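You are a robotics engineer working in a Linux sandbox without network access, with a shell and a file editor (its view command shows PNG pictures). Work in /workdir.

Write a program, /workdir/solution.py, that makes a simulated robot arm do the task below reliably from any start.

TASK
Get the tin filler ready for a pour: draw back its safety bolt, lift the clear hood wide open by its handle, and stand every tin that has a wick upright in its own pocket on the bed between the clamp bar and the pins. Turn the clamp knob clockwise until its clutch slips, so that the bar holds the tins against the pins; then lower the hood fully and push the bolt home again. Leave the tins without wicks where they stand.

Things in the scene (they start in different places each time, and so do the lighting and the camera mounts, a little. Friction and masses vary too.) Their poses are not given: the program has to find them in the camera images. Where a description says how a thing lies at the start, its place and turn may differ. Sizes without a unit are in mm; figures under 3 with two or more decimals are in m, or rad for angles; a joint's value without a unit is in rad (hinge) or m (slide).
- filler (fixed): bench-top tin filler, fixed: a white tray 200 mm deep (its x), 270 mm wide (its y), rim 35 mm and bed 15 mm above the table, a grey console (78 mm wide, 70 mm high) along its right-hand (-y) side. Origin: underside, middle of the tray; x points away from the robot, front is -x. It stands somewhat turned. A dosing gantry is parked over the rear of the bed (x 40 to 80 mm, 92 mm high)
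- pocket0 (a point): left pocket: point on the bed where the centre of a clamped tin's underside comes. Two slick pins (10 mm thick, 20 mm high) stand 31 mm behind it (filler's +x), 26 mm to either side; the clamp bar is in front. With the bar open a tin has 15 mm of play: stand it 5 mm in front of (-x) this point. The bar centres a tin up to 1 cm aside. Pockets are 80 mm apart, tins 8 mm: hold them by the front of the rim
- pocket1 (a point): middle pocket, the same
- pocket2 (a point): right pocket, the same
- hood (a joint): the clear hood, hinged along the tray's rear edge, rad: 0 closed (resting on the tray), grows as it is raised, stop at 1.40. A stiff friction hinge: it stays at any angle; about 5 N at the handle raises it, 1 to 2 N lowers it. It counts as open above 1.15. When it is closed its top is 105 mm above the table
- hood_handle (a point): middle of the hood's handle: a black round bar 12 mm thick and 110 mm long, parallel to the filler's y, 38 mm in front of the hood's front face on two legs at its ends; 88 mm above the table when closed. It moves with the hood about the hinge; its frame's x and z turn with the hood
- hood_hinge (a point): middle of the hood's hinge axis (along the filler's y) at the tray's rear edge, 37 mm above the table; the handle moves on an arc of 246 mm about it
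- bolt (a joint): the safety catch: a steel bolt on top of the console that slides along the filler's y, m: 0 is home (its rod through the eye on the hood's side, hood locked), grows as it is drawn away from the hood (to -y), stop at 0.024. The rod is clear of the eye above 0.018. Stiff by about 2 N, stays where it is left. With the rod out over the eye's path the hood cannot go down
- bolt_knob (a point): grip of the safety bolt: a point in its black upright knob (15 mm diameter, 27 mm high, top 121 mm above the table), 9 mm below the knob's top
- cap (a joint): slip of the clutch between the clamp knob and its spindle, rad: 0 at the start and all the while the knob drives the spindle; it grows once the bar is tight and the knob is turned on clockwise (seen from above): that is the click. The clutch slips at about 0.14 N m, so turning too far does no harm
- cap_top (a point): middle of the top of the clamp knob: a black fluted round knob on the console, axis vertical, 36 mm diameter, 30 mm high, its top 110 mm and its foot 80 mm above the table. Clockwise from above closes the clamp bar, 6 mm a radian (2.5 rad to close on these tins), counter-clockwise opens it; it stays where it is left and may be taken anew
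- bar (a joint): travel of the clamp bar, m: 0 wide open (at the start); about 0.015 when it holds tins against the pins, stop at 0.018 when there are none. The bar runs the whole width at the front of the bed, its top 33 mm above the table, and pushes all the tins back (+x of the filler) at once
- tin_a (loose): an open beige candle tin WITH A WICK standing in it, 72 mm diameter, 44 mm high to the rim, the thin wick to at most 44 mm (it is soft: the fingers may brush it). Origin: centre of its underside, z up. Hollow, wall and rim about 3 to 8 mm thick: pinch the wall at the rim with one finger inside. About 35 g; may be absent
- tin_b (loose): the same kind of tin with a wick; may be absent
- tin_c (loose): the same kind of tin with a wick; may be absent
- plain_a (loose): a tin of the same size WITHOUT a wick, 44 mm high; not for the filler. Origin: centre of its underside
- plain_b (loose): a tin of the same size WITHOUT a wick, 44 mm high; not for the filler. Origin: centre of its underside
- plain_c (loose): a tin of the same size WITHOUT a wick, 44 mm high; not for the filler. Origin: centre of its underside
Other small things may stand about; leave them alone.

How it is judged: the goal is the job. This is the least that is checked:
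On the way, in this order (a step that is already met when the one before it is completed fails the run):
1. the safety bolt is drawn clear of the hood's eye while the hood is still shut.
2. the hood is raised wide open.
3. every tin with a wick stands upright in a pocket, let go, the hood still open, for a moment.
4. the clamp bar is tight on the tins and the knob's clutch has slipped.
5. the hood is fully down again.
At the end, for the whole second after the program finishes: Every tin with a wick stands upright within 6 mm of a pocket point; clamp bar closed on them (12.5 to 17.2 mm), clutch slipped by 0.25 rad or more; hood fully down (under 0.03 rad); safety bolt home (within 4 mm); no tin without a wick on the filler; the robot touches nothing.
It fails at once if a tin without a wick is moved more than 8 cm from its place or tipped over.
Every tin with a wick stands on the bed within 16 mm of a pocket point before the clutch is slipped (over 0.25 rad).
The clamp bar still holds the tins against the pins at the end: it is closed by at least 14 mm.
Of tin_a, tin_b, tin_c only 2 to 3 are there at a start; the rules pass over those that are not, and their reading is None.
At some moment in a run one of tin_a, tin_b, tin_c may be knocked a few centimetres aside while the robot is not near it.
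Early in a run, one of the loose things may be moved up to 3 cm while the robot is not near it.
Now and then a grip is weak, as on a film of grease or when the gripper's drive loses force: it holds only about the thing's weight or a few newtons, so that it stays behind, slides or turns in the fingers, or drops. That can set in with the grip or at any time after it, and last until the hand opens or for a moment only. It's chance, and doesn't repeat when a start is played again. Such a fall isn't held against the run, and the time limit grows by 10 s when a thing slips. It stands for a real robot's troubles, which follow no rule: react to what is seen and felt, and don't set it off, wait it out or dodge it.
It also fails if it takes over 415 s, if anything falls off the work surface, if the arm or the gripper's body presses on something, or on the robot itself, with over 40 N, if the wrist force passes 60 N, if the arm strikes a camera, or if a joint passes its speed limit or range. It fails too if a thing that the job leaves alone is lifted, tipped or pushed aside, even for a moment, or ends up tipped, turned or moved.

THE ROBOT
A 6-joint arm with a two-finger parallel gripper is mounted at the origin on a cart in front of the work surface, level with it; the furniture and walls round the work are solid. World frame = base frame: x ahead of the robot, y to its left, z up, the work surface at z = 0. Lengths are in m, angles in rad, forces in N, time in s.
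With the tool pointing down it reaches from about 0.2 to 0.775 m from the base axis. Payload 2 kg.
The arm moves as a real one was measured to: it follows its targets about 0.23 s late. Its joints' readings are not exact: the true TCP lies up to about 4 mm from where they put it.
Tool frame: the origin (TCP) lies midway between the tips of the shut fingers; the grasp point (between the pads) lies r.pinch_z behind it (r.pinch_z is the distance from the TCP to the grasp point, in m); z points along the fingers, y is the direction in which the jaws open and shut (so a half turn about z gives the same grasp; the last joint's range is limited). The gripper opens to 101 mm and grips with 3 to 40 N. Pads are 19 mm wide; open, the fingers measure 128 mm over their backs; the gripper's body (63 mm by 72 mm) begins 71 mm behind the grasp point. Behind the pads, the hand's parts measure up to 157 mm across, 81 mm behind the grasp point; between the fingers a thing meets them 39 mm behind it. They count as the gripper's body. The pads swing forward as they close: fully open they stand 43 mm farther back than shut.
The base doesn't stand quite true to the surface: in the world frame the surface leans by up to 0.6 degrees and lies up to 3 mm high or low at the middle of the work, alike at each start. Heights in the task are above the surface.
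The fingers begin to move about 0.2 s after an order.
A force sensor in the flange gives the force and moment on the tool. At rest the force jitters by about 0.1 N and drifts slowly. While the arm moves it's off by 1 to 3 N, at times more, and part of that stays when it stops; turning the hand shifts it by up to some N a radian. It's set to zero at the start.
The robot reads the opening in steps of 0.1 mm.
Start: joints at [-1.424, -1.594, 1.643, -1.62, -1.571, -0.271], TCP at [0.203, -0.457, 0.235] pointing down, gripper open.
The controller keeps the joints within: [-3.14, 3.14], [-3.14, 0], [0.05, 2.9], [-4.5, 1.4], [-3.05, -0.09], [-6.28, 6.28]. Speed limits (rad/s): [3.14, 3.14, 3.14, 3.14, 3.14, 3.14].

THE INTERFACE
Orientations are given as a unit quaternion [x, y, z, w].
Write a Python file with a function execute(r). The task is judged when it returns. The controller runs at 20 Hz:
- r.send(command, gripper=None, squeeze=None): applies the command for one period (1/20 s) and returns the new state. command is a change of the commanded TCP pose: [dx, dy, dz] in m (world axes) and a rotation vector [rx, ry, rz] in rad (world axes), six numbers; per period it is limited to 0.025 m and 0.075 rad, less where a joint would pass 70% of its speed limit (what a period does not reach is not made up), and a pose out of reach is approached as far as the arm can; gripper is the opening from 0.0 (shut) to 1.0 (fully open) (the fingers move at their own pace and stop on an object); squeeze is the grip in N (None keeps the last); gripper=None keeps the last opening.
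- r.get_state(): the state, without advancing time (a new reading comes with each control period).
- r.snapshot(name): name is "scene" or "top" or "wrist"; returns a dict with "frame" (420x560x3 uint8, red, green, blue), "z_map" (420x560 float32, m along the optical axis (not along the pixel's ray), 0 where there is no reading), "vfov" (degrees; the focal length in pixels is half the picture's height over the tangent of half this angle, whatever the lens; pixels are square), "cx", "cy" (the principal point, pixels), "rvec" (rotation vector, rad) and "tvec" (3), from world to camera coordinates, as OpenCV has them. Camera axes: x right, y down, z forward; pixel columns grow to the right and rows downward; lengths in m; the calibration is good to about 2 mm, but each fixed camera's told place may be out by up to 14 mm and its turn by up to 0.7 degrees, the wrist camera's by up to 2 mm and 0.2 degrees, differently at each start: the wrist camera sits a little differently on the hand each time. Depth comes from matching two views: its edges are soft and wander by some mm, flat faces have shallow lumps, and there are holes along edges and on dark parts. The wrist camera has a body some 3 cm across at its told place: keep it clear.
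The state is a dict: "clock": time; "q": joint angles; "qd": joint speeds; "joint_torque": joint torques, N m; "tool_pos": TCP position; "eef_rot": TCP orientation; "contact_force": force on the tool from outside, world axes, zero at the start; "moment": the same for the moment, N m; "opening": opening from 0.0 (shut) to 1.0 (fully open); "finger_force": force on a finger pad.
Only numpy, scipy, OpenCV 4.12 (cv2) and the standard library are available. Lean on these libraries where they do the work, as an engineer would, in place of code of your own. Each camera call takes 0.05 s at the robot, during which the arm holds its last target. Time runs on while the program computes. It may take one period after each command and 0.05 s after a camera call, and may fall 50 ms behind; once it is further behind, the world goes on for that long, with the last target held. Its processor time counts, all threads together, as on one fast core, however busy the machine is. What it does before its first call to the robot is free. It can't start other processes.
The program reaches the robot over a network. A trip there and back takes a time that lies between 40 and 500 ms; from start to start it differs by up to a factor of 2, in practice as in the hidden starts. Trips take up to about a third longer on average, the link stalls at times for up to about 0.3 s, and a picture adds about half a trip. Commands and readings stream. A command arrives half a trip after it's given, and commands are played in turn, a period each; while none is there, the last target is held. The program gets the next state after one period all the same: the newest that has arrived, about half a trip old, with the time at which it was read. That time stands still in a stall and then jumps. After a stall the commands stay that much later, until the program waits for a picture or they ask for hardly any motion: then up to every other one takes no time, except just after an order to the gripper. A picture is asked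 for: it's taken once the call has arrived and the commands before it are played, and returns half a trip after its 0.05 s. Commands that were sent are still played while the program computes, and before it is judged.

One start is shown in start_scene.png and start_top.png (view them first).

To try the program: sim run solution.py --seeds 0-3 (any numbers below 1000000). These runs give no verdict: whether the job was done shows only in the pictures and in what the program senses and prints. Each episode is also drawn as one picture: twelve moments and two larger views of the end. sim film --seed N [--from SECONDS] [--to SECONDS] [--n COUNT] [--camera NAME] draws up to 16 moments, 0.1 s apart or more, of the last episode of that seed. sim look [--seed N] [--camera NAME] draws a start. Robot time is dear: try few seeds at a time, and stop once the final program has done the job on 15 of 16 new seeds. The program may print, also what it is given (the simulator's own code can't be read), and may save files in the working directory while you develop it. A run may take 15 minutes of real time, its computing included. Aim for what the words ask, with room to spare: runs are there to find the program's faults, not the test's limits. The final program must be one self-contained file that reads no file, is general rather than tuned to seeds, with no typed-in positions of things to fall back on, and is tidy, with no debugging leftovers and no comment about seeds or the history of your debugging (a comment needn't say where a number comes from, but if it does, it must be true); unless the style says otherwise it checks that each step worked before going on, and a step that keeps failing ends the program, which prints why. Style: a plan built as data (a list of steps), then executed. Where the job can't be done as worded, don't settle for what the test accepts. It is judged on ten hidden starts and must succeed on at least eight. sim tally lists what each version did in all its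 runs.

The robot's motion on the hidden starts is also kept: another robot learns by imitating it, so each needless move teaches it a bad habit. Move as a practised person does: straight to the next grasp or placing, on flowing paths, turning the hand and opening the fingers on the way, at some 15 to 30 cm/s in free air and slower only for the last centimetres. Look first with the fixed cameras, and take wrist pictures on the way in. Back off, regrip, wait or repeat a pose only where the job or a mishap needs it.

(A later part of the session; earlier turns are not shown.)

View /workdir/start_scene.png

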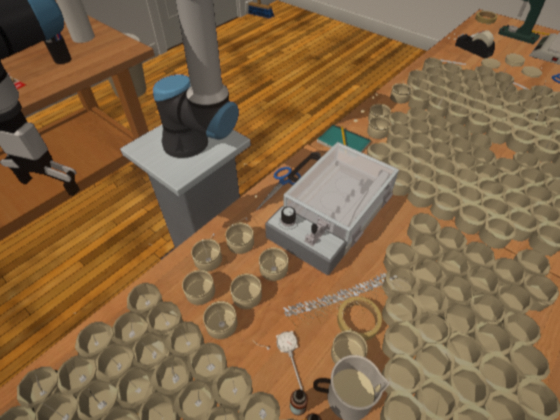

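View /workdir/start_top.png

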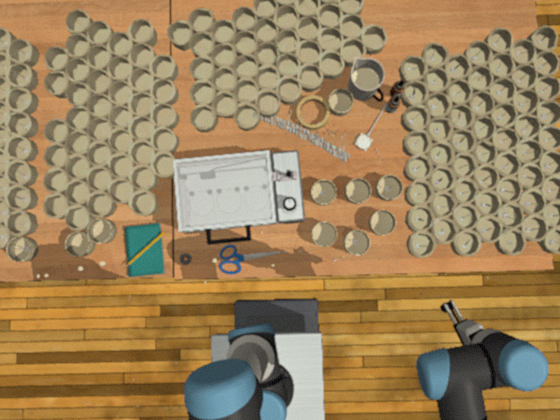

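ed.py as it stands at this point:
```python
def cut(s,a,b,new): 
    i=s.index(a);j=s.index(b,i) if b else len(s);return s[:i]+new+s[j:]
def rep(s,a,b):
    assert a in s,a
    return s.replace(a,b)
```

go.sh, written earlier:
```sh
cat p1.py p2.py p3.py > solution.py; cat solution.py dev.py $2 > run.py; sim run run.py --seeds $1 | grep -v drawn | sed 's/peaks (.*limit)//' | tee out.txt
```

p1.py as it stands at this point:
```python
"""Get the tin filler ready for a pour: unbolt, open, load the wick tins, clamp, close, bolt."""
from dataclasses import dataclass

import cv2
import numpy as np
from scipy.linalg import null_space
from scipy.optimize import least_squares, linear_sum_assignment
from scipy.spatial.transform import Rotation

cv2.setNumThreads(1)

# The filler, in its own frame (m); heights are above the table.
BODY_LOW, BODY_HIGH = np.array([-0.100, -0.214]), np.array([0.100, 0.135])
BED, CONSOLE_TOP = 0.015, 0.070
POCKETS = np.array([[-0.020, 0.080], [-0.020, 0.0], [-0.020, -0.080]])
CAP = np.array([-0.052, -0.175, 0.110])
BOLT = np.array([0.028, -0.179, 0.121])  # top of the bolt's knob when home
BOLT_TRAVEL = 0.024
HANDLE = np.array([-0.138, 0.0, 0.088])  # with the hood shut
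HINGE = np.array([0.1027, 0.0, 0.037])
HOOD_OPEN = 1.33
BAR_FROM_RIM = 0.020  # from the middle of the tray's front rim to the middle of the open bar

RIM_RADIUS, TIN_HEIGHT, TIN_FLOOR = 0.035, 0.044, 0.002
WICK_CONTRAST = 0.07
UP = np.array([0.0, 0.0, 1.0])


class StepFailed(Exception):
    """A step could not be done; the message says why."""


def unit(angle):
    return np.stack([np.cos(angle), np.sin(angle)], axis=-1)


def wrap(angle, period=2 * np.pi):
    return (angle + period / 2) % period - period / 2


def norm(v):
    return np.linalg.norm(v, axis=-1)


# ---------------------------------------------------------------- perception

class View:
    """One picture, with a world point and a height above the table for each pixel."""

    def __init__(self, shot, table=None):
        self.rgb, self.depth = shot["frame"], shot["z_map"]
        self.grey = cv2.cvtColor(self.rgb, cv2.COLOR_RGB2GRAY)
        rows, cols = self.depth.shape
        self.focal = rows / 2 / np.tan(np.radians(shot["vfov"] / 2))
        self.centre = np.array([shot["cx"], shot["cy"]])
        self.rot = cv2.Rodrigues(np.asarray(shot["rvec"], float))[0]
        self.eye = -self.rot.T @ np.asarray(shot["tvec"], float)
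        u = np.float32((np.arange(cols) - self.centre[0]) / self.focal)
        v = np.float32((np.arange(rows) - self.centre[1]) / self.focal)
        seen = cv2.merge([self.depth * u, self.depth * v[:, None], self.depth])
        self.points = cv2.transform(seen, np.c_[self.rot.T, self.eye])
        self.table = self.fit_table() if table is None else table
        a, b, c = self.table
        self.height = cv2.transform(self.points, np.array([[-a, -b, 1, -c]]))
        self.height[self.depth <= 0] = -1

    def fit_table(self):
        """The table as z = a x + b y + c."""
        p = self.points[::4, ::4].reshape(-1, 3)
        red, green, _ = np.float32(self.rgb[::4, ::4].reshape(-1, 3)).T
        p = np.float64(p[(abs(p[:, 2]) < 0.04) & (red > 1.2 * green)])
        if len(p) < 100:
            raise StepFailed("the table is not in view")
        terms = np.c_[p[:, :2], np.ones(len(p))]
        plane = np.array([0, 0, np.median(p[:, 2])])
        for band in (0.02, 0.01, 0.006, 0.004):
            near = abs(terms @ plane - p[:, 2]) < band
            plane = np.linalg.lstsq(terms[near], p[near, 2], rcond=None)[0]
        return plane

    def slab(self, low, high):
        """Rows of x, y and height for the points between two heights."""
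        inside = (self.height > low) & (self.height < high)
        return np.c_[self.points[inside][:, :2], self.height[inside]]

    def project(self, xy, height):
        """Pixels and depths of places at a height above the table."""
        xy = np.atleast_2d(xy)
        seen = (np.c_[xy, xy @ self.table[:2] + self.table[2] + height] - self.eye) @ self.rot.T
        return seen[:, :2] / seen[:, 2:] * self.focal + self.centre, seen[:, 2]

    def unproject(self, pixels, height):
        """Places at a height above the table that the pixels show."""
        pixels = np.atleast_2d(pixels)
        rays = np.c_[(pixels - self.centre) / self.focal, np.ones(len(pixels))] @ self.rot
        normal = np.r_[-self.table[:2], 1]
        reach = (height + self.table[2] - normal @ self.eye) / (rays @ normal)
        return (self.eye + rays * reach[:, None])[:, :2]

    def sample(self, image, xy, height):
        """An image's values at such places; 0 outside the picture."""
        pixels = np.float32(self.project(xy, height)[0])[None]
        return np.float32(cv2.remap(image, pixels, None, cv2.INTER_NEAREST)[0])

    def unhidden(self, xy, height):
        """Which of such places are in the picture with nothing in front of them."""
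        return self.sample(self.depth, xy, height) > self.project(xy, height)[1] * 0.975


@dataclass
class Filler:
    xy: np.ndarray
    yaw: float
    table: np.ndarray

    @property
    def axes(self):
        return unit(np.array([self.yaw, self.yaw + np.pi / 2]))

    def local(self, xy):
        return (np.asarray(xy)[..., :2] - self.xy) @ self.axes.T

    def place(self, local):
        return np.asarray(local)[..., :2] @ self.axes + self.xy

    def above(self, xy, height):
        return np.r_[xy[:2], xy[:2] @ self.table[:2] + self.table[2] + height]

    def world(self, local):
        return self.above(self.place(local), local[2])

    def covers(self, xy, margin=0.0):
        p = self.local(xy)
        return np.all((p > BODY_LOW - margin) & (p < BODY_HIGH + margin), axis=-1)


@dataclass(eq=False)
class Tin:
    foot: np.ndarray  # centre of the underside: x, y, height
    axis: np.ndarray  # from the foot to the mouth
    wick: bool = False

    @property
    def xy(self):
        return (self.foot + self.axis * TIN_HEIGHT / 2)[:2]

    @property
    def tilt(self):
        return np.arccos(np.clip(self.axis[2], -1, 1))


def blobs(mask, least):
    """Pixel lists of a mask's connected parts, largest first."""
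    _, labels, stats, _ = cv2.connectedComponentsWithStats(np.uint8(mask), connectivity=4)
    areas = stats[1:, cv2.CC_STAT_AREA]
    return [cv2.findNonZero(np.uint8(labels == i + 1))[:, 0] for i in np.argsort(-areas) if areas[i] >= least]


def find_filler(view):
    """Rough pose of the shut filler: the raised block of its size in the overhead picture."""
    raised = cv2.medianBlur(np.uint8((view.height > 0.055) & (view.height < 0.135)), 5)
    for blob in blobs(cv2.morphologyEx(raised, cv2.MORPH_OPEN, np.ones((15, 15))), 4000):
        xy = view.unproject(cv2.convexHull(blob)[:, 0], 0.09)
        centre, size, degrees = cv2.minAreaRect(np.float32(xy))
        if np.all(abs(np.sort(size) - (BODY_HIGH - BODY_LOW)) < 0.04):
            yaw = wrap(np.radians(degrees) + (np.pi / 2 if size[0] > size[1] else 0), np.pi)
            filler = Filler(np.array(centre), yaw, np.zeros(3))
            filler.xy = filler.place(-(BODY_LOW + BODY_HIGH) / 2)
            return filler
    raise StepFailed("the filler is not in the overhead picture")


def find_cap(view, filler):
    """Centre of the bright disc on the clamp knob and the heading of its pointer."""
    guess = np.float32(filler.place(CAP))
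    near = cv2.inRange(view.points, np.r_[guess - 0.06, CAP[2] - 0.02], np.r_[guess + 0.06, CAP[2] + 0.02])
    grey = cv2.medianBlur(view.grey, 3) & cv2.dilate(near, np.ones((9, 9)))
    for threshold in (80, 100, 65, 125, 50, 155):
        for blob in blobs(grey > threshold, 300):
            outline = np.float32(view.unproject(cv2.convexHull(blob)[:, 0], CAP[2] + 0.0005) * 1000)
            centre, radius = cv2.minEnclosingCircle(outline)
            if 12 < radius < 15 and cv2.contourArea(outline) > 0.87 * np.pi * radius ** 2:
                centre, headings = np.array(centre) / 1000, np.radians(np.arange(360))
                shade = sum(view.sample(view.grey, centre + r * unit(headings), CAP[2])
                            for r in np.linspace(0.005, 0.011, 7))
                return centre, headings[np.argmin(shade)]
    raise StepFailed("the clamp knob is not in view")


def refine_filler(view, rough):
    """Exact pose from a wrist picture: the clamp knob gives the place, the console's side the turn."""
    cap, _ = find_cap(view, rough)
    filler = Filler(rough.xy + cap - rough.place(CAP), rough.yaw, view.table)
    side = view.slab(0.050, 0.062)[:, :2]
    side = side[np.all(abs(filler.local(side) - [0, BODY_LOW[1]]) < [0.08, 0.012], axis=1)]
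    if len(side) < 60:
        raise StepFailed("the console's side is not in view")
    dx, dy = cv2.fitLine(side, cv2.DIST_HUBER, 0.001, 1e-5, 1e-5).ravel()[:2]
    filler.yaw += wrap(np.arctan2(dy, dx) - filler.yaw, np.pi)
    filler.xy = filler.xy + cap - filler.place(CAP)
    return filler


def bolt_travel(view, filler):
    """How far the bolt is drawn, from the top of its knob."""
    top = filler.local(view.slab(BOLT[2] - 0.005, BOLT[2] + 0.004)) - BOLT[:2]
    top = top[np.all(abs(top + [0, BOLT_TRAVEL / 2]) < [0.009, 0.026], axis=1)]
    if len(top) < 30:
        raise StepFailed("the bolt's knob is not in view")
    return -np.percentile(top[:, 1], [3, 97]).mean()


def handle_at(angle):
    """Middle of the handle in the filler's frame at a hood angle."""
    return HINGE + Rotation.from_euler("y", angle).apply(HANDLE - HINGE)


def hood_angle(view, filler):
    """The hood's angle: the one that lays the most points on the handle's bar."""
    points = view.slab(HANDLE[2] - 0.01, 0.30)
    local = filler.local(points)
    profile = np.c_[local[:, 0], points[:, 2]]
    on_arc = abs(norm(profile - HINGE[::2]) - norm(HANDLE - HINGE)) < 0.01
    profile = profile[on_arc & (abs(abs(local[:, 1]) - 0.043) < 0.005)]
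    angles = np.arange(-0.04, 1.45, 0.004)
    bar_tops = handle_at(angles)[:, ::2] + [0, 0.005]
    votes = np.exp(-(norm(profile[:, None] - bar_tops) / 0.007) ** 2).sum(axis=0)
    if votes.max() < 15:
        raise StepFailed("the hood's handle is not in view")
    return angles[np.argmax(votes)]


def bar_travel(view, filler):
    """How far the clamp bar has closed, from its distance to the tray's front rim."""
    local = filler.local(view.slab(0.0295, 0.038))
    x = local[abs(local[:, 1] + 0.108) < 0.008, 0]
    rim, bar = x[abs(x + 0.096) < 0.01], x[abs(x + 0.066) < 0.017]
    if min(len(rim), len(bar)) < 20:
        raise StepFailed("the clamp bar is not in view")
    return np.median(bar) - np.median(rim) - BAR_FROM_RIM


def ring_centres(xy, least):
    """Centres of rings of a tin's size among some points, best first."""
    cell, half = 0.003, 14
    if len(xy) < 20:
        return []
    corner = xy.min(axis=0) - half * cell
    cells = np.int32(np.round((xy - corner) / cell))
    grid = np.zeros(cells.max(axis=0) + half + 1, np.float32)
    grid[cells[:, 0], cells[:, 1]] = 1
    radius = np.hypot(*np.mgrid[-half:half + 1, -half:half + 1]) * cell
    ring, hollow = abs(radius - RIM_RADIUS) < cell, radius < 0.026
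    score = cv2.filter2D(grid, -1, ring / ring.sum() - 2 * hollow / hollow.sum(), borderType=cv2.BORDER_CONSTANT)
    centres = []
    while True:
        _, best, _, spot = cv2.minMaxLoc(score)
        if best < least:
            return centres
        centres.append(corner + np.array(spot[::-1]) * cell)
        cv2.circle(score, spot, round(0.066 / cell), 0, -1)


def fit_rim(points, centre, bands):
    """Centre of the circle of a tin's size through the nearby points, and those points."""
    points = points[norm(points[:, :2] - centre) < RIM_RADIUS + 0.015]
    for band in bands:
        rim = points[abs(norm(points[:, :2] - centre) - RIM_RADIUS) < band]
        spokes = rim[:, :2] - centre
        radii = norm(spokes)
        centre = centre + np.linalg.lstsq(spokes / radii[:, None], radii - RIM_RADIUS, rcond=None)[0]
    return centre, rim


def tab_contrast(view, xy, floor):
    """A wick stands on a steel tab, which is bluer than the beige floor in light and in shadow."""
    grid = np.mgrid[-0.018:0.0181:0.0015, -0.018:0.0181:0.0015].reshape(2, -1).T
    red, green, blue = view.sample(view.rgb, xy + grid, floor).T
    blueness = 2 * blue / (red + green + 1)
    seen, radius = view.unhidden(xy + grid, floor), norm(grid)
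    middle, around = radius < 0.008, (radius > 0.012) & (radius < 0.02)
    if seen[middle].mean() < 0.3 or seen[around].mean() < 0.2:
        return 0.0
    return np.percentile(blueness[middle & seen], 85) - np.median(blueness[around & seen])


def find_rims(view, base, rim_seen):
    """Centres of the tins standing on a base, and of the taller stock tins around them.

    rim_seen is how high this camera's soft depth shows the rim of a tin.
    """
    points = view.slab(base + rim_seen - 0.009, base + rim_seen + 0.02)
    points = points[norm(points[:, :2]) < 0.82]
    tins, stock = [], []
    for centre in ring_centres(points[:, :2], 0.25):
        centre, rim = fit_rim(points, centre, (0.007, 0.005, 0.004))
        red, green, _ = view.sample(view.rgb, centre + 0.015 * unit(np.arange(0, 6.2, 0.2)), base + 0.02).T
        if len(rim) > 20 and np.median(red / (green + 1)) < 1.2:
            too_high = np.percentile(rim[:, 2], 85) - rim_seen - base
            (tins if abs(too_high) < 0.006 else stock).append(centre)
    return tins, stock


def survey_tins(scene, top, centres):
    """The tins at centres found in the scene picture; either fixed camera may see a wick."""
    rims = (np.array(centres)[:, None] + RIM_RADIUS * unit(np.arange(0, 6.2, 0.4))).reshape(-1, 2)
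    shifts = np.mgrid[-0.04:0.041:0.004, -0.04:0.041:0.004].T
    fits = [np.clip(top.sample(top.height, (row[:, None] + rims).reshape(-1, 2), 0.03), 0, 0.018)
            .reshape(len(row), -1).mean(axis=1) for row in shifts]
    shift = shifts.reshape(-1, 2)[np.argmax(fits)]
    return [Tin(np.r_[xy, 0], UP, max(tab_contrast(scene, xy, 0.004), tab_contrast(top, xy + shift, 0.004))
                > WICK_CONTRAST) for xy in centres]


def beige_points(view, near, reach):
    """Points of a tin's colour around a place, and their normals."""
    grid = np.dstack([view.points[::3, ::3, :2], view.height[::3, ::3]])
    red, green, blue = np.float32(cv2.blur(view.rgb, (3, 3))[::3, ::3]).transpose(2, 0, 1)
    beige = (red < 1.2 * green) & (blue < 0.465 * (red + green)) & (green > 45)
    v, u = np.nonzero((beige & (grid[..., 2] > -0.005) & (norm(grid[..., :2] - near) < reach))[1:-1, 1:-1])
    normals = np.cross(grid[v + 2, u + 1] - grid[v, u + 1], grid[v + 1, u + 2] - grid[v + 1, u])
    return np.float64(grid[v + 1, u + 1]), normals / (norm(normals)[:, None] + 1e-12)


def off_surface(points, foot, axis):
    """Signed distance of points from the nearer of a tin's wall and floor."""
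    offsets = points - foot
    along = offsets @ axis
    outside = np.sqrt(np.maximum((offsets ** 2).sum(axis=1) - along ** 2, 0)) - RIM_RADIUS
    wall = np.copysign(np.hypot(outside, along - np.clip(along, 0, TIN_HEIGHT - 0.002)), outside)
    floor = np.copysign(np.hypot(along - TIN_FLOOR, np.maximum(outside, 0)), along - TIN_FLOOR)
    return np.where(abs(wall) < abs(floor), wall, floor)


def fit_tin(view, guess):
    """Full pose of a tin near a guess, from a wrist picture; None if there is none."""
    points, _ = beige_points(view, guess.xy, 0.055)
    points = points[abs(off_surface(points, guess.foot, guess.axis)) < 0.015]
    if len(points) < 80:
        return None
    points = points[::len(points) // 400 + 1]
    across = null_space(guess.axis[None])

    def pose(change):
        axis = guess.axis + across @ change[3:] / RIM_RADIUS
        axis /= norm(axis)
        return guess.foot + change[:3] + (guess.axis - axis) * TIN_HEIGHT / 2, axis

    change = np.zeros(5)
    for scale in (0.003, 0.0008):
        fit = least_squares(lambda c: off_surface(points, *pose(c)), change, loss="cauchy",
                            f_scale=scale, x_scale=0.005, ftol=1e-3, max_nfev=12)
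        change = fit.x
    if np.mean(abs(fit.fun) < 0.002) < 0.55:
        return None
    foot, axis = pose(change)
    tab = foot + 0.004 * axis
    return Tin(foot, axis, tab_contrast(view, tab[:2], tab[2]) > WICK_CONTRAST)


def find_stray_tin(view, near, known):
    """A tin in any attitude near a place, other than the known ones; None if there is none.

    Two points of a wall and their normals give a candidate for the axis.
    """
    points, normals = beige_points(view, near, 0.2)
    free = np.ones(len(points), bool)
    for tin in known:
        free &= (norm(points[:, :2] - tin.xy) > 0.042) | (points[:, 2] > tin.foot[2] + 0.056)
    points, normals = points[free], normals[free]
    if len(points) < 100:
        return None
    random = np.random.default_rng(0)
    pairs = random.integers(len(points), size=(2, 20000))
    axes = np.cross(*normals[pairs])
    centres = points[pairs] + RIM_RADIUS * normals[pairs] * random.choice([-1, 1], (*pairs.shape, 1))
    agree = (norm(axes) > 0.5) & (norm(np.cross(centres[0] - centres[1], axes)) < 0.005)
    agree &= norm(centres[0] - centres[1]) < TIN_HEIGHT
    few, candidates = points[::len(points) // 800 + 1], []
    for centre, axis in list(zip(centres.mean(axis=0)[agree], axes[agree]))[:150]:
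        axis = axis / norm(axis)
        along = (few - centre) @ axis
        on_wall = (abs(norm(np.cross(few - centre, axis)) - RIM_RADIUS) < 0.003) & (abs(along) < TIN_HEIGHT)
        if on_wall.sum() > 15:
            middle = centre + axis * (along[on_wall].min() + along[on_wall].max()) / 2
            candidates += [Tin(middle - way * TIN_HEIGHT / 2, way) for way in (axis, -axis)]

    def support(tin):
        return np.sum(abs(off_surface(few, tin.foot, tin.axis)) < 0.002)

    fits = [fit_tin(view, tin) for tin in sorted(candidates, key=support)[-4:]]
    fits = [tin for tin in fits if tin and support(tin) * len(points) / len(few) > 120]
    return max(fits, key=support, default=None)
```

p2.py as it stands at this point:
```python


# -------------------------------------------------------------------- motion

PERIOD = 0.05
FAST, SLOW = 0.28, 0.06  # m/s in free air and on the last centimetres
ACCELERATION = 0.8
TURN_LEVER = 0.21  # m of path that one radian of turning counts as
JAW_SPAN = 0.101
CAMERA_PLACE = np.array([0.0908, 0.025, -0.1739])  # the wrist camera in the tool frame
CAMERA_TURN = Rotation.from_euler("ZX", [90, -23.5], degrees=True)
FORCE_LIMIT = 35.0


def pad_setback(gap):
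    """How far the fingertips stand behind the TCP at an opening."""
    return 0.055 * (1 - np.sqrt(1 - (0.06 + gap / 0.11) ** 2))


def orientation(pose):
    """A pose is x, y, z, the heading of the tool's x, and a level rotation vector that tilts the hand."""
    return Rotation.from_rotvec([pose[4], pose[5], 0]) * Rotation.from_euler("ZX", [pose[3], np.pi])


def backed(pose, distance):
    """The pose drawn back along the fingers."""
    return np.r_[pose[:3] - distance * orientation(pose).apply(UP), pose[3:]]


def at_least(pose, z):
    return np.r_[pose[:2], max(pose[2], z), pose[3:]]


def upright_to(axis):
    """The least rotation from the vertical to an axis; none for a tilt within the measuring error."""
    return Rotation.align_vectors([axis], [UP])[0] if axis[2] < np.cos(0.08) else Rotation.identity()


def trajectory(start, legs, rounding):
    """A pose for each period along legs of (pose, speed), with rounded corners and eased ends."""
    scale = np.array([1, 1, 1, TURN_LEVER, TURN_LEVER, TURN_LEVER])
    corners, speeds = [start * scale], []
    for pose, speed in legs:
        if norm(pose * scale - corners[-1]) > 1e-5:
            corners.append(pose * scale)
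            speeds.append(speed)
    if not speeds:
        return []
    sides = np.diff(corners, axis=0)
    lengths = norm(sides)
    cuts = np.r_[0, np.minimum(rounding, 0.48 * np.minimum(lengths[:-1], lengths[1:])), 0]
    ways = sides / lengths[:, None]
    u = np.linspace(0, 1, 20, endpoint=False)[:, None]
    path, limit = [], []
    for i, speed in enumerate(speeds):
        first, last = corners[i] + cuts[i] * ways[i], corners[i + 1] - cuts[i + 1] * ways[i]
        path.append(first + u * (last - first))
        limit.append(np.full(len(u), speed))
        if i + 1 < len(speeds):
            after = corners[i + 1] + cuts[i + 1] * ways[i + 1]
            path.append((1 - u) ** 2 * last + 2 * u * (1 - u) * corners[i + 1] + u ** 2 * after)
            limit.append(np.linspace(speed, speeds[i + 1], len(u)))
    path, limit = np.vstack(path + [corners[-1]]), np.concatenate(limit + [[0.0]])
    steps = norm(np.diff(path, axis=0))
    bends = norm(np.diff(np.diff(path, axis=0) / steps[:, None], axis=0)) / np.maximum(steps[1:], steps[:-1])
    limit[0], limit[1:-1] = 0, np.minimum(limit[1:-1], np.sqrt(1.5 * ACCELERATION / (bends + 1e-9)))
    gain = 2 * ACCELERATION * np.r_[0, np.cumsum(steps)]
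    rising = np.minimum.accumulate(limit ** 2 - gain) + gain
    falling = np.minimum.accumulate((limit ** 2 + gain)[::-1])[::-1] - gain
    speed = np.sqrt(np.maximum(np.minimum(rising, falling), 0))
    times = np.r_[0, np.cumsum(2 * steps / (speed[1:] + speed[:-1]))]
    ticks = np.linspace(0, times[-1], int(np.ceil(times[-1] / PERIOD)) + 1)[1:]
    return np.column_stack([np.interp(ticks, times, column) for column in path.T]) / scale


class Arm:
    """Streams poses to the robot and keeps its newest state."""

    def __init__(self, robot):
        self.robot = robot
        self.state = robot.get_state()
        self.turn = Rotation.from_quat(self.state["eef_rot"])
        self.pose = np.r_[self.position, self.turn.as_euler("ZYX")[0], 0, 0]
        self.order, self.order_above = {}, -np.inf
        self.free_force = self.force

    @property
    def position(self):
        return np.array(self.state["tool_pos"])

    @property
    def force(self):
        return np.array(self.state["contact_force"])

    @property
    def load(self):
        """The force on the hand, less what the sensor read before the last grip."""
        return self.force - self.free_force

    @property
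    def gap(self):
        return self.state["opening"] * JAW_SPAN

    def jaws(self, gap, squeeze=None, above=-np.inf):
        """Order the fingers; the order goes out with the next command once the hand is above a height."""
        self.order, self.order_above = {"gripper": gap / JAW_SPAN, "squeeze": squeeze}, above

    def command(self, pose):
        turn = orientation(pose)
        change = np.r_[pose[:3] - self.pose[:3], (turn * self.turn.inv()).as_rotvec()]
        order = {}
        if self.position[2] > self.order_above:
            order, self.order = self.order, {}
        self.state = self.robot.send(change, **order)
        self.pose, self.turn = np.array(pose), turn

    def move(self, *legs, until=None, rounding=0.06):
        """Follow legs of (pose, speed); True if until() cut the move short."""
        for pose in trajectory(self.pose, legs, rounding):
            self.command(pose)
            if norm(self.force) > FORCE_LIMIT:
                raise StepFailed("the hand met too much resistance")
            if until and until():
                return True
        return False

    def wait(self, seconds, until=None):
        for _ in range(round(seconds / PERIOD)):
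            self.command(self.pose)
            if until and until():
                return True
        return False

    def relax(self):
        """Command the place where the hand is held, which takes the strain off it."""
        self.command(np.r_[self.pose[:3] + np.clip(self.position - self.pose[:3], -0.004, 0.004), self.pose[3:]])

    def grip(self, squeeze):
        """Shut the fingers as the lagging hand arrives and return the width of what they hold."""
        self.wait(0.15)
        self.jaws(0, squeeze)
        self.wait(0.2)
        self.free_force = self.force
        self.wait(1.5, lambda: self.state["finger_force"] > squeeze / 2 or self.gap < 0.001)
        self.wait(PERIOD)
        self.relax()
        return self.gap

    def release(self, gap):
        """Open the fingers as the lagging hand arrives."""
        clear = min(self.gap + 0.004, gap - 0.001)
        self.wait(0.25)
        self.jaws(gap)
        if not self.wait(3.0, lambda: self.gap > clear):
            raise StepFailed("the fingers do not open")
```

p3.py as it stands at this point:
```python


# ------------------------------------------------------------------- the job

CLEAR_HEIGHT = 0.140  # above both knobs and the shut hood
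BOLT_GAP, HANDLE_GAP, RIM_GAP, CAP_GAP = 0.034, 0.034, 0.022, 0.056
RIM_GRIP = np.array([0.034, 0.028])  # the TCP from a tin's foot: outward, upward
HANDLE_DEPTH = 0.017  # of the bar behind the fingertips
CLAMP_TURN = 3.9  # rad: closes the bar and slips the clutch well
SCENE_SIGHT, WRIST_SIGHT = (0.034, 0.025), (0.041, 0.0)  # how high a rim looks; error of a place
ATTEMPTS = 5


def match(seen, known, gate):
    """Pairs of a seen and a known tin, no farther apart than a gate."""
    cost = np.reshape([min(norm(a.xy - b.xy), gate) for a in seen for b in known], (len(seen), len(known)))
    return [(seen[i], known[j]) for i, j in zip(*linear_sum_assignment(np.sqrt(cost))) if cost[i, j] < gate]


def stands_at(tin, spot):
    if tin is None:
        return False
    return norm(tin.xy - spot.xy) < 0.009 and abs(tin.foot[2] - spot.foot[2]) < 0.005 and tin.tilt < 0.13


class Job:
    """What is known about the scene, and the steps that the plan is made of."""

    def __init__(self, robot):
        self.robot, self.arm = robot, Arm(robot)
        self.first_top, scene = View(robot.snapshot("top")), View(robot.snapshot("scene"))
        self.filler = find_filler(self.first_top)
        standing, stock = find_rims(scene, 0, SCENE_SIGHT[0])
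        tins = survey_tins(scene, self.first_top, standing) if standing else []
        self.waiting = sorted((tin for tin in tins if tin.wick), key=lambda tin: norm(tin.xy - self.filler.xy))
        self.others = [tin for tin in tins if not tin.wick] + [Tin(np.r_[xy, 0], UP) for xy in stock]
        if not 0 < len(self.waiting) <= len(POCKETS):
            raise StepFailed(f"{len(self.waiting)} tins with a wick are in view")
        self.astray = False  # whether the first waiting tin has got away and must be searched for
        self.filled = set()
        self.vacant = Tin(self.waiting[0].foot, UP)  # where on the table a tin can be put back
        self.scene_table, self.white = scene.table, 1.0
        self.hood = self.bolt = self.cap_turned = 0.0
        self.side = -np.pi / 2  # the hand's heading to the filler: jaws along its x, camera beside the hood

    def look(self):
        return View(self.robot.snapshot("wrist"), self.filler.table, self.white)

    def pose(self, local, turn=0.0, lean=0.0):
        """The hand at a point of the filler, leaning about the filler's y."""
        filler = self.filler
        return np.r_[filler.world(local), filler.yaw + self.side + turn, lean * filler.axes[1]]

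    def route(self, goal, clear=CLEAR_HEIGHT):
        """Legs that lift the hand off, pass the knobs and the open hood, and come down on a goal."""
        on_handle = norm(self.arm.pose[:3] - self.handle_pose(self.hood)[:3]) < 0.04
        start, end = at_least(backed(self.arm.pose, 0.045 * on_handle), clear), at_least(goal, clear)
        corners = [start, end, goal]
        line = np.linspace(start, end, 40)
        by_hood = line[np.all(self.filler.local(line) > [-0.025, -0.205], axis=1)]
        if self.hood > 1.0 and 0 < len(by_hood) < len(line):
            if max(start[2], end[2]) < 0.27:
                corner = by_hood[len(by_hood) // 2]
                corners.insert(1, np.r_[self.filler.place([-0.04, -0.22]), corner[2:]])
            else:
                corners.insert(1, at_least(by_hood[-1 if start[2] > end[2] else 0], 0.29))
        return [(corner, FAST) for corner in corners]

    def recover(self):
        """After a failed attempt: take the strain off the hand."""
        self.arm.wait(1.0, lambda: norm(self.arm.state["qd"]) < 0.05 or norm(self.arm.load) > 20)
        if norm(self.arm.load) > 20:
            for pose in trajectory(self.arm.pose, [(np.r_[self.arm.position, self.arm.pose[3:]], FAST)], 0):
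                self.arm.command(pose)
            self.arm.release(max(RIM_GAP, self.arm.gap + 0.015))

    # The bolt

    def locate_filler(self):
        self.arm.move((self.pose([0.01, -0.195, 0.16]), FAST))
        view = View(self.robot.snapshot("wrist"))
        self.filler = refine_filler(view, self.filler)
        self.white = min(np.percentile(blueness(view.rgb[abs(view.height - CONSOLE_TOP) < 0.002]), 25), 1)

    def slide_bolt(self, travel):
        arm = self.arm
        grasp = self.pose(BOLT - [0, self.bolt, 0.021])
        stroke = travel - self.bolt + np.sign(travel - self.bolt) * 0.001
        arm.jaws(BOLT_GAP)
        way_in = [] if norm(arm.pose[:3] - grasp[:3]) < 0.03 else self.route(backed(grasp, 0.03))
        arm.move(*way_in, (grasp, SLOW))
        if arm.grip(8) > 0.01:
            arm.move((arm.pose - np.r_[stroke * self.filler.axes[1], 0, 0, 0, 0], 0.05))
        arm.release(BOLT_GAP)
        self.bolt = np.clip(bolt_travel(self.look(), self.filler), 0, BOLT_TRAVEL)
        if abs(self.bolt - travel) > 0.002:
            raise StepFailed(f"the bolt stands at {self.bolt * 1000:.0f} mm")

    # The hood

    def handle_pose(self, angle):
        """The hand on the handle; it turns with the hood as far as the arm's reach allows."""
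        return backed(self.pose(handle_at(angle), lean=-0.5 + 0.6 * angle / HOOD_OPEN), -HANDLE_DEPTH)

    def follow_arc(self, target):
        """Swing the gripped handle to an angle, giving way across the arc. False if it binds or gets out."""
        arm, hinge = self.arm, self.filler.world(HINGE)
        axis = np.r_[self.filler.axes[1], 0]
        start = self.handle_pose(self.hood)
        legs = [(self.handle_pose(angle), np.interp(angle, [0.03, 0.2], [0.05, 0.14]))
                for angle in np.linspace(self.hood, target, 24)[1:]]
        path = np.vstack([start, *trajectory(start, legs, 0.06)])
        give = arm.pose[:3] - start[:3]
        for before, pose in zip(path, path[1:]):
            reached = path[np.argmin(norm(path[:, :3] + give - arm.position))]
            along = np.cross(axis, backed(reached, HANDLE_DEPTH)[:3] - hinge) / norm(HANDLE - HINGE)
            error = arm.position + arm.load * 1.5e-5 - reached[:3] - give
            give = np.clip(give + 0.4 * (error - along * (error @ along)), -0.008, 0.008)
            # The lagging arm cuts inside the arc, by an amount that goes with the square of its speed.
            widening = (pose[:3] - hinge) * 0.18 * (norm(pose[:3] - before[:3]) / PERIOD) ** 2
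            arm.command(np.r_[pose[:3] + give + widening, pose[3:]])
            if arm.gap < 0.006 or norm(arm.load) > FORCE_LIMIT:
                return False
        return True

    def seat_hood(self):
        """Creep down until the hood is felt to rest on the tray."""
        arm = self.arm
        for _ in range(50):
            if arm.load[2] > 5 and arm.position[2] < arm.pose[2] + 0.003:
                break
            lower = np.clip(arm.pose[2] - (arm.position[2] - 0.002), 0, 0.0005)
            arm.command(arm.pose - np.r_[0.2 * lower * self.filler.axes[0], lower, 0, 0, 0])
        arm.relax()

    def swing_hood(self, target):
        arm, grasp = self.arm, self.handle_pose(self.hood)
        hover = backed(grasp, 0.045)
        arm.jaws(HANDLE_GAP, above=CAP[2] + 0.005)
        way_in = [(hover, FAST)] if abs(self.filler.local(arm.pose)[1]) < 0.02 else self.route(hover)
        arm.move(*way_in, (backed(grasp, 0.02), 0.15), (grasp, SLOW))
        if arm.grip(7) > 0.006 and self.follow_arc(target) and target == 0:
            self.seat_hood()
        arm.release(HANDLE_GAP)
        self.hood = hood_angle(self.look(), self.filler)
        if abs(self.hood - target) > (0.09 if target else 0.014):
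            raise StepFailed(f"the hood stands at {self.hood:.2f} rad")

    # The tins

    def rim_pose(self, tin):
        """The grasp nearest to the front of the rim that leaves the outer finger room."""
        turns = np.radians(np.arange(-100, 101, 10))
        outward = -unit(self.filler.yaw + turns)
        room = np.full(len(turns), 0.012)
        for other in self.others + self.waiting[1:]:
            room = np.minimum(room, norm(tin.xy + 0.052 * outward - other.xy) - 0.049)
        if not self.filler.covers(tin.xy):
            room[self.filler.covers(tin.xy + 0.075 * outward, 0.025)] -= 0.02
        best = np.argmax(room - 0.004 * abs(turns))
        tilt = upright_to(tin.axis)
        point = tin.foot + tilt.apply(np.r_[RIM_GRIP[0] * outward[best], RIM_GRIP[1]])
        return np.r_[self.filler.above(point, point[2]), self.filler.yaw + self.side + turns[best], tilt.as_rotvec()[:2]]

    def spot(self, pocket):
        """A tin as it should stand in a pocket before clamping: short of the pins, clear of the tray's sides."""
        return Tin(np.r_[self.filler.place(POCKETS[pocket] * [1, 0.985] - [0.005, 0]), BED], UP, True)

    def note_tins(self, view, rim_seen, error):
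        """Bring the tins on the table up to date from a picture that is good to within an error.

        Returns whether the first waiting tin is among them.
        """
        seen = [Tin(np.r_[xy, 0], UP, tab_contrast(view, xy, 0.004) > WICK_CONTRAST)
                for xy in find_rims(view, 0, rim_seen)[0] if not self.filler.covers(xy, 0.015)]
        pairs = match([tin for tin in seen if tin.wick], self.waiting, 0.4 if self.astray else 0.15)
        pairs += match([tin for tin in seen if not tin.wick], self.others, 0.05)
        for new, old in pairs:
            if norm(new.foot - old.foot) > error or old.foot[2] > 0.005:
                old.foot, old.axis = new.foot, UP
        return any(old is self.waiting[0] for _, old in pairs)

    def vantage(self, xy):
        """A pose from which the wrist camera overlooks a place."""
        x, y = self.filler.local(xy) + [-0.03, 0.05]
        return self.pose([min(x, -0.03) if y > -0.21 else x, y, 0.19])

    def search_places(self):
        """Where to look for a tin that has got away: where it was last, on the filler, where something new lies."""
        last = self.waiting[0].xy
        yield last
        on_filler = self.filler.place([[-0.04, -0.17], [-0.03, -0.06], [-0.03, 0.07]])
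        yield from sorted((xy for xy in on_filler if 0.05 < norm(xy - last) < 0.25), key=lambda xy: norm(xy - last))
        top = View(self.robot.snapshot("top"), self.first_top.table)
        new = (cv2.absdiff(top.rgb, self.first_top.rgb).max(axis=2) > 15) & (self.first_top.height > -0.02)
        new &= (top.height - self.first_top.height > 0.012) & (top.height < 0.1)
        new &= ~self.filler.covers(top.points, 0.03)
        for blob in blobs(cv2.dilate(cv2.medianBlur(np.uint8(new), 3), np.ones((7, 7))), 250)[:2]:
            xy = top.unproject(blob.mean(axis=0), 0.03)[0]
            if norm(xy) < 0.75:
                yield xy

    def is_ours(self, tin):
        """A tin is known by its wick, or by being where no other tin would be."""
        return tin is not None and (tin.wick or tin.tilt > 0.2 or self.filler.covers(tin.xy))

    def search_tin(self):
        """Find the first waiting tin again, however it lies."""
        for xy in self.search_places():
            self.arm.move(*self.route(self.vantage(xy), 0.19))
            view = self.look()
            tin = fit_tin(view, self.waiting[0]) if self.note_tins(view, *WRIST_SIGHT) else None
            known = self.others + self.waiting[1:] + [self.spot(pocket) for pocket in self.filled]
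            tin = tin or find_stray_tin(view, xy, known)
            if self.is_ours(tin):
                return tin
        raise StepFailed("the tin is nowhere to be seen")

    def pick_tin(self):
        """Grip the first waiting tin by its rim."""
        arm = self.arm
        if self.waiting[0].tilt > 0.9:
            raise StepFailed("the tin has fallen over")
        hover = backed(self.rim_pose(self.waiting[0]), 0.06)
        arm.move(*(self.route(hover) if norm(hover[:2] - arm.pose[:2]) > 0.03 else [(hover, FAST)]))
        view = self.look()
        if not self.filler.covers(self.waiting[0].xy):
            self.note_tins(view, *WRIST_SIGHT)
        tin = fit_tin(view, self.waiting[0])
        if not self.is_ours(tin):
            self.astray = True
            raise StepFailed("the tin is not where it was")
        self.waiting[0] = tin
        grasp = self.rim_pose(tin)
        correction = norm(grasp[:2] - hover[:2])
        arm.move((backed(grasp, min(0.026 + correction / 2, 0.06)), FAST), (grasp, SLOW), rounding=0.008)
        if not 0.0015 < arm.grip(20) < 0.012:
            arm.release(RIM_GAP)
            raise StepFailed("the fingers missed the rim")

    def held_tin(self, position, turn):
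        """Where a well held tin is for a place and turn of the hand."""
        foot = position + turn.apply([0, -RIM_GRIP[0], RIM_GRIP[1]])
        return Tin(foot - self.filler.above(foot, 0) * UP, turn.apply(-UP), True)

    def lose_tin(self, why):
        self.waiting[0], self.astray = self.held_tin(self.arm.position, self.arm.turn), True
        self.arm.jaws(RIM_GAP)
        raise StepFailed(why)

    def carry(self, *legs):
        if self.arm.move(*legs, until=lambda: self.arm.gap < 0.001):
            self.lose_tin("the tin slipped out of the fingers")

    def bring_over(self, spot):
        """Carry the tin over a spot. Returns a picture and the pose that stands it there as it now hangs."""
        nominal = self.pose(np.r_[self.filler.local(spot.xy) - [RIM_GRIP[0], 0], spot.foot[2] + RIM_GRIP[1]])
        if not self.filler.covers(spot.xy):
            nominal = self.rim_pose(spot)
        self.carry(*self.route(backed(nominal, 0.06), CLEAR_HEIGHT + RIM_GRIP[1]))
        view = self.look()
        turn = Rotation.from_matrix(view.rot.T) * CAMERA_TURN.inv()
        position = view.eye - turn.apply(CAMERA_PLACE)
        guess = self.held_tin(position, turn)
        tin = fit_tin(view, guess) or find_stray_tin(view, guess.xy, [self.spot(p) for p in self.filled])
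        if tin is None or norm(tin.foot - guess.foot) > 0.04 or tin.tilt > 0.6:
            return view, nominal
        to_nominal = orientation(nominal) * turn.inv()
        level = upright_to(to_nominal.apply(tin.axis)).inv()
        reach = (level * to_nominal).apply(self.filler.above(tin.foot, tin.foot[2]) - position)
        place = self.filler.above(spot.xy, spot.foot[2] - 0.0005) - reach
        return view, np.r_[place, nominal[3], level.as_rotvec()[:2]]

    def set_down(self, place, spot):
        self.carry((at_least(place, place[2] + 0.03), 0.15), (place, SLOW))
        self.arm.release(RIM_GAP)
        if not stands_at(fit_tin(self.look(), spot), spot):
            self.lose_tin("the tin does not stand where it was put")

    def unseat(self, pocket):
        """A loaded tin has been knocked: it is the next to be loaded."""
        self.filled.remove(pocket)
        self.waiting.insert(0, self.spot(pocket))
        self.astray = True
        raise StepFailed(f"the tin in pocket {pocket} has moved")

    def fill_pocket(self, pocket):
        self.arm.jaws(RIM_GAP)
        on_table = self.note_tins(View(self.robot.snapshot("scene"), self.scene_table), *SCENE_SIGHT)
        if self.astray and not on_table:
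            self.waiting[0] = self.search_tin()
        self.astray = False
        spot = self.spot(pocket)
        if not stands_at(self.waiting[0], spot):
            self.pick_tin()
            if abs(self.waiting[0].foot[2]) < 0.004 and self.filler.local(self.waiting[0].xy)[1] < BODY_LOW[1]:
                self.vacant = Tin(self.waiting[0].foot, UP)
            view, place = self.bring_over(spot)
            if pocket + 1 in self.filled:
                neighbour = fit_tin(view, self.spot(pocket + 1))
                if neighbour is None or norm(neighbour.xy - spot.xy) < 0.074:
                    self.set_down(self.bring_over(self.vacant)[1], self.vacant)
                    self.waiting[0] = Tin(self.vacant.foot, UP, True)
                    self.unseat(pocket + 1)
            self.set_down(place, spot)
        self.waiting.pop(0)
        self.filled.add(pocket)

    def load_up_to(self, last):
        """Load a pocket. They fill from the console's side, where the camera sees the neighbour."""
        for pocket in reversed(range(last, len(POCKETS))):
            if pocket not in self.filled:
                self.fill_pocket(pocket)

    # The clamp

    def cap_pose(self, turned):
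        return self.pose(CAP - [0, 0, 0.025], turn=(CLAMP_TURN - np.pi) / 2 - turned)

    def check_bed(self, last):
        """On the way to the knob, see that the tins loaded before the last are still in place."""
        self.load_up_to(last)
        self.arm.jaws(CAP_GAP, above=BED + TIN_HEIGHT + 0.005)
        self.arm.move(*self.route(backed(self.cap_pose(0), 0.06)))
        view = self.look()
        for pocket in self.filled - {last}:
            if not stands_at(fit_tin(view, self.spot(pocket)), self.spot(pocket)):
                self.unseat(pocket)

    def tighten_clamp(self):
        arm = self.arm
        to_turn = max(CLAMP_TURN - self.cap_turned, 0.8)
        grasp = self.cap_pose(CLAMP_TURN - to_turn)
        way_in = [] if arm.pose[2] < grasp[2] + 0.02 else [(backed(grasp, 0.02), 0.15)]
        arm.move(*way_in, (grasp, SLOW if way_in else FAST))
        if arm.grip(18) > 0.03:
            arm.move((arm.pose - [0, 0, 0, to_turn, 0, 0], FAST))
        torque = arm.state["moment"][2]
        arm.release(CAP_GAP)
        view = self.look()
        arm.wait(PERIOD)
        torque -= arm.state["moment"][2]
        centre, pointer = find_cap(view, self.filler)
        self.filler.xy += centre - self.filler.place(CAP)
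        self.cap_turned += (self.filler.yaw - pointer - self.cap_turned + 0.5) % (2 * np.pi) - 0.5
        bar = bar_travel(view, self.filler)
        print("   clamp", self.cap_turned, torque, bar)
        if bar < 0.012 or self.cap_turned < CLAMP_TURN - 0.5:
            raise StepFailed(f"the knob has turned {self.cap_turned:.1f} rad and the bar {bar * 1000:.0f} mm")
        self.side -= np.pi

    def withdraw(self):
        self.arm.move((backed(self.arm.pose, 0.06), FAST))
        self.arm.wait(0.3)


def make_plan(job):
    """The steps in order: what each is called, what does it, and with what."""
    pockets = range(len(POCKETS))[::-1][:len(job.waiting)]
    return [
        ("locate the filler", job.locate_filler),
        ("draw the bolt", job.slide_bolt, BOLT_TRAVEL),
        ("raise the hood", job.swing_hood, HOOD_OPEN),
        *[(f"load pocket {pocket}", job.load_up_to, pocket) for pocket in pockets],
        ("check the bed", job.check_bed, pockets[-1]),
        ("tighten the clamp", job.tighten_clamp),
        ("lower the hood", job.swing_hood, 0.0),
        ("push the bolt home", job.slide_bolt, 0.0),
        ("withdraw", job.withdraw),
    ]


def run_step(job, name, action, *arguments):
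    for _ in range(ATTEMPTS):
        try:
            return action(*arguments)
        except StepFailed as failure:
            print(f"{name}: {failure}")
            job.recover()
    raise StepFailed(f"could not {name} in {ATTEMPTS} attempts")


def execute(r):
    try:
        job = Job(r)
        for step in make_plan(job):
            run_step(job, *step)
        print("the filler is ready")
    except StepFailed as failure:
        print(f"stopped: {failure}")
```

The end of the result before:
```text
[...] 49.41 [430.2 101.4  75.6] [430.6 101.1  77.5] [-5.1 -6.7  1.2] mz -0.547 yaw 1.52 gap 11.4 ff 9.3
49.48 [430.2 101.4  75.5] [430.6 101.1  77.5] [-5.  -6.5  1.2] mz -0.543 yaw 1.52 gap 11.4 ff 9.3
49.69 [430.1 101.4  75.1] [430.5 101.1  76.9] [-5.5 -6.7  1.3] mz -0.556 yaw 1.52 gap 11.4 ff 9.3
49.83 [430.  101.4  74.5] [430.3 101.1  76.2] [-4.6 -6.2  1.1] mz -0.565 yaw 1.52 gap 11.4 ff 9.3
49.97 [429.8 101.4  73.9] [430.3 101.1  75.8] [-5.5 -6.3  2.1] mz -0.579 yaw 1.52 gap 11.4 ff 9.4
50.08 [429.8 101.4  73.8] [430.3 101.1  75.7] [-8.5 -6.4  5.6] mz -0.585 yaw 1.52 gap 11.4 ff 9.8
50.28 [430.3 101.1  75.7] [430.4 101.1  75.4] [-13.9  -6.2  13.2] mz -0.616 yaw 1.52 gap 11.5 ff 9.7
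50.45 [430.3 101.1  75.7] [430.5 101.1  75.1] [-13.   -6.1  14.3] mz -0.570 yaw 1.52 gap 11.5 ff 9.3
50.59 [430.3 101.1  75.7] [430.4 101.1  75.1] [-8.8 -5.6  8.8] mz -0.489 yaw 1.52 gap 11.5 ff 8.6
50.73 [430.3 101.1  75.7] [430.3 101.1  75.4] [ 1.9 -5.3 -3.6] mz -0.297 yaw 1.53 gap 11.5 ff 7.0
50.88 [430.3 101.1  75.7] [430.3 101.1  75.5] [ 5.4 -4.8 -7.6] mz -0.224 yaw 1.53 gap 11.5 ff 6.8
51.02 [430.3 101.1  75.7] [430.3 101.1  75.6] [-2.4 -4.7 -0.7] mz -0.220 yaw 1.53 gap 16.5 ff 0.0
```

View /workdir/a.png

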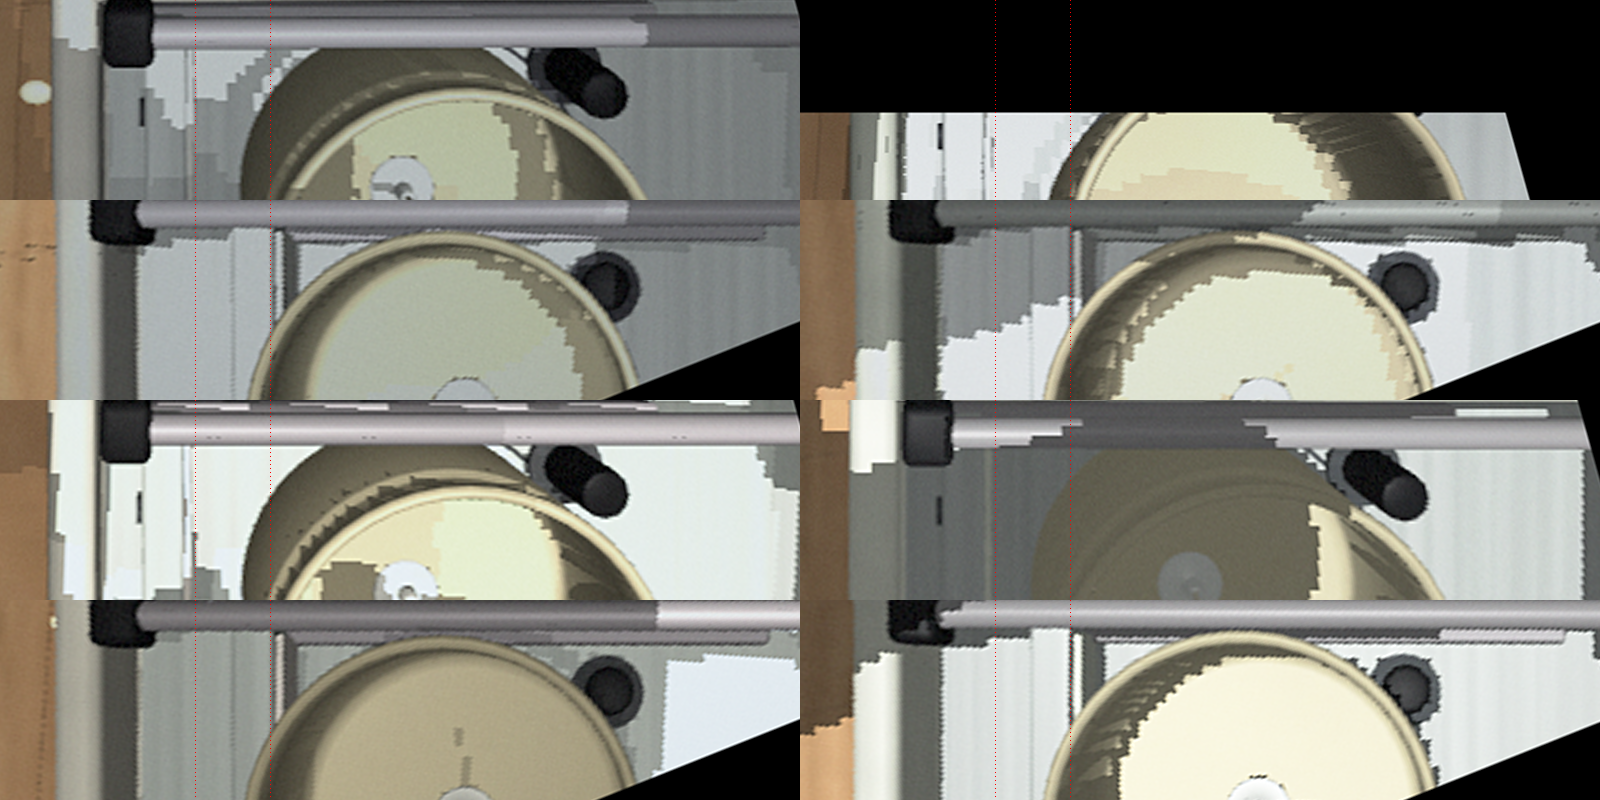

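```bash
cd /workdir; python3 - <<'E'
from ed import *
s=open('p1.py').read();s=rep(s,"BAR_FROM_RIM = 0.020","BAR_FROM_RIM = 0.0185");open('p1.py','w').write(s)
s=open('p2.py').read();s=rep(s,"def release(self, gap):","def release(self, gap, delay=0.25):");s=rep(s,"self.wait(0.25)","self.wait(delay)")
s=cut(s,"def pad_setback","def orientation","");open('p2.py','w').write(s)
s=open('p3.py').read()
s=rep(s,"        arm.relax()\n\n    def swing","\n    def swing")
s=rep(s,'''        if arm.grip(7) > 0.006 and self.follow_arc(target) and target == 0:
            self.seat_hood()
        arm.release(HANDLE_GAP)
''','''        lowered = arm.grip(7) > 0.006 and self.follow_arc(target) and target == 0
        if lowered:
            self.seat_hood()
        arm.release(HANDLE_GAP, delay=0 if lowered else 0.25)
''')
s=rep(s,'''        legs = [(self.handle_pose(angle), np.interp(angle, [0.03, 0.2], [0.05, 0.14]))
''','''        # On the way up the round bar rolls towards the fingertips.
        legs = [(backed(self.handle_pose(angle), 0.0035 * max(angle - self.hood, 0)),
                 np.interp(angle, [0.03, 0.2], [0.05, 0.14]))
''')
s=rep(s,'        torque = arm.state["moment"][2]\n','');s=rep(s,'''        arm.wait(PERIOD)
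        torque -= arm.state["moment"][2]
''','');s=rep(s,'        print("   clamp", self.cap_turned, torque, bar)\n','');s=rep(s,"bar < 0.012","bar < 0.0135")
open('p3.py','w').write(s)
E
rm data/r_*; sh go.sh 7-14
```

```text
seed 7: ran (79.6 s, 0.07 s of it while the program computed)
  : {'wrist_N': 18.28, 'joint_speed': 0.42}
  printed:
    check the bed: the tin in pocket 1 has moved
    the filler is ready
    data/r_33055.pkl
seed 8: ran (62.85 s, 0.17 s of it while the program computed)
  : {'wrist_N': 18.54, 'joint_speed': 0.42}
  printed:
    load pocket 2: the tin slipped out of the fingers
    the filler is ready
    data/r_33323.pkl
seed 9: ran (55.63 s, 0.05 s of it while the program computed)
  : {'wrist_N': 17.51, 'joint_speed': 0.42}
  printed:
    the filler is ready
    data/r_68290.pkl
seed 10: ran (57.18 s, 0.17 s of it while the program computed)
  : {'wrist_N': 21.36, 'joint_speed': 0.42}
  printed:
    the filler is ready
    data/r_51888.pkl
seed 11: ran (56.3 s, 0.33 s of it while the program computed)
  : {'wrist_N': 25.38, 'joint_speed': 0.42}
  printed:
    the filler is ready
    data/r_73693.pkl
seed 12: ran (69.44 s, 0.14 s of it while the program computed)
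  : {'wrist_N': 17.96, 'joint_speed': 0.42}
  printed:
    load pocket 1: the tin slipped out of the fingers
    the filler is ready
    data/r_33034.pkl
seed 13: ran (65.71 s, 0.12 s of it while the program computed)
  : {'wrist_N': 19.15, 'joint_speed': 0.42}
  printed:
    the filler is ready
    data/r_73242.pkl
seed 14: ran (67.88 s)
  : {'wrist_N': 19.73, 'joint_speed': 0.42}
  printed:
    the filler is ready
    data/r_17473.pkl
8 run
== 33055
0 locate t1 F5 | 1 draw t4 F9 | 2 raise t7 F15 | 3 load t15 F8 | 4 load t24 F6 | 5 load t34 F6 | 6 check t45 F7 | 7 tighten t58 F14 | 8 lower t64 F22 | 9 push t72 F14 | 10 withdraw t77 F5
== 33323
0 locate t1 F3 | 1 draw t4 F19 | 2 raise t7 F19 | 3 load t15 F9 | 4 load t30 F6 | 5 check t39 F3 | 6 tighten t41 F25 | 7 lower t47 F19 | 8 push t56 F12 | 9 withdraw t60 F10
== 68290
0 locate t1 F4 | 1 draw t3 F3 | 2 raise t7 F15 | 3 load t14 F7 | 4 load t23 F10 | 5 check t32 F4 | 6 tighten t34 F5 | 7 lower t40 F20 | 8 push t48 F18 | 9 withdraw t53 F6
== 51888
0 locate t1 F3 | 1 draw t4 F15 | 2 raise t7 F16 | 3 load t15 F6 | 4 load t24 F5 | 5 check t34 F3 | 6 tighten t36 F26 | 7 lower t42 F19 | 8 push t50 F10 | 9 withdraw t55 F4
== 73693
0 locate t1 F3 | 1 draw t3 F8 | 2 raise t7 F11 | 3 load t15 F11 | 4 load t24 F11 | 5 check t33 F3 | 6 tighten t34 F25 | 7 lower t41 F21 | 8 push t49 F17 | 9 withdraw t54 F4
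== 33034
0 locate t1 F4 | 1 draw t3 F6 | 2 raise t7 F13 | 3 load t14 F11 | 4 load t23 F11 | 5 load t36 F10 | 6 check t46 F4 | 7 tighten t48 F19 | 8 lower t54 F18 | 9 push t62 F13 | 10 withdraw t67 F3
== 73242
0 locate t1 F3 | 1 draw t3 F10 | 2 raise t7 F17 | 3 load t14 F9 | 4 load t23 F7 | 5 load t32 F5 | 6 check t43 F3 | 7 tighten t45 F11 | 8 lower t51 F21 | 9 push t59 F16 | 10 withdraw t63 F5
== 17473
0 locate t1 F3 | 1 draw t4 F4 | 2 raise t7 F17 | 3 load t15 F14 | 4 load t24 F9 | 5 load t34 F10 | 6 check t44 F3 | 7 tighten t46 F20 | 8 lower t52 F21 | 9 push t61 F6 | 10 withdraw t66 F2
```

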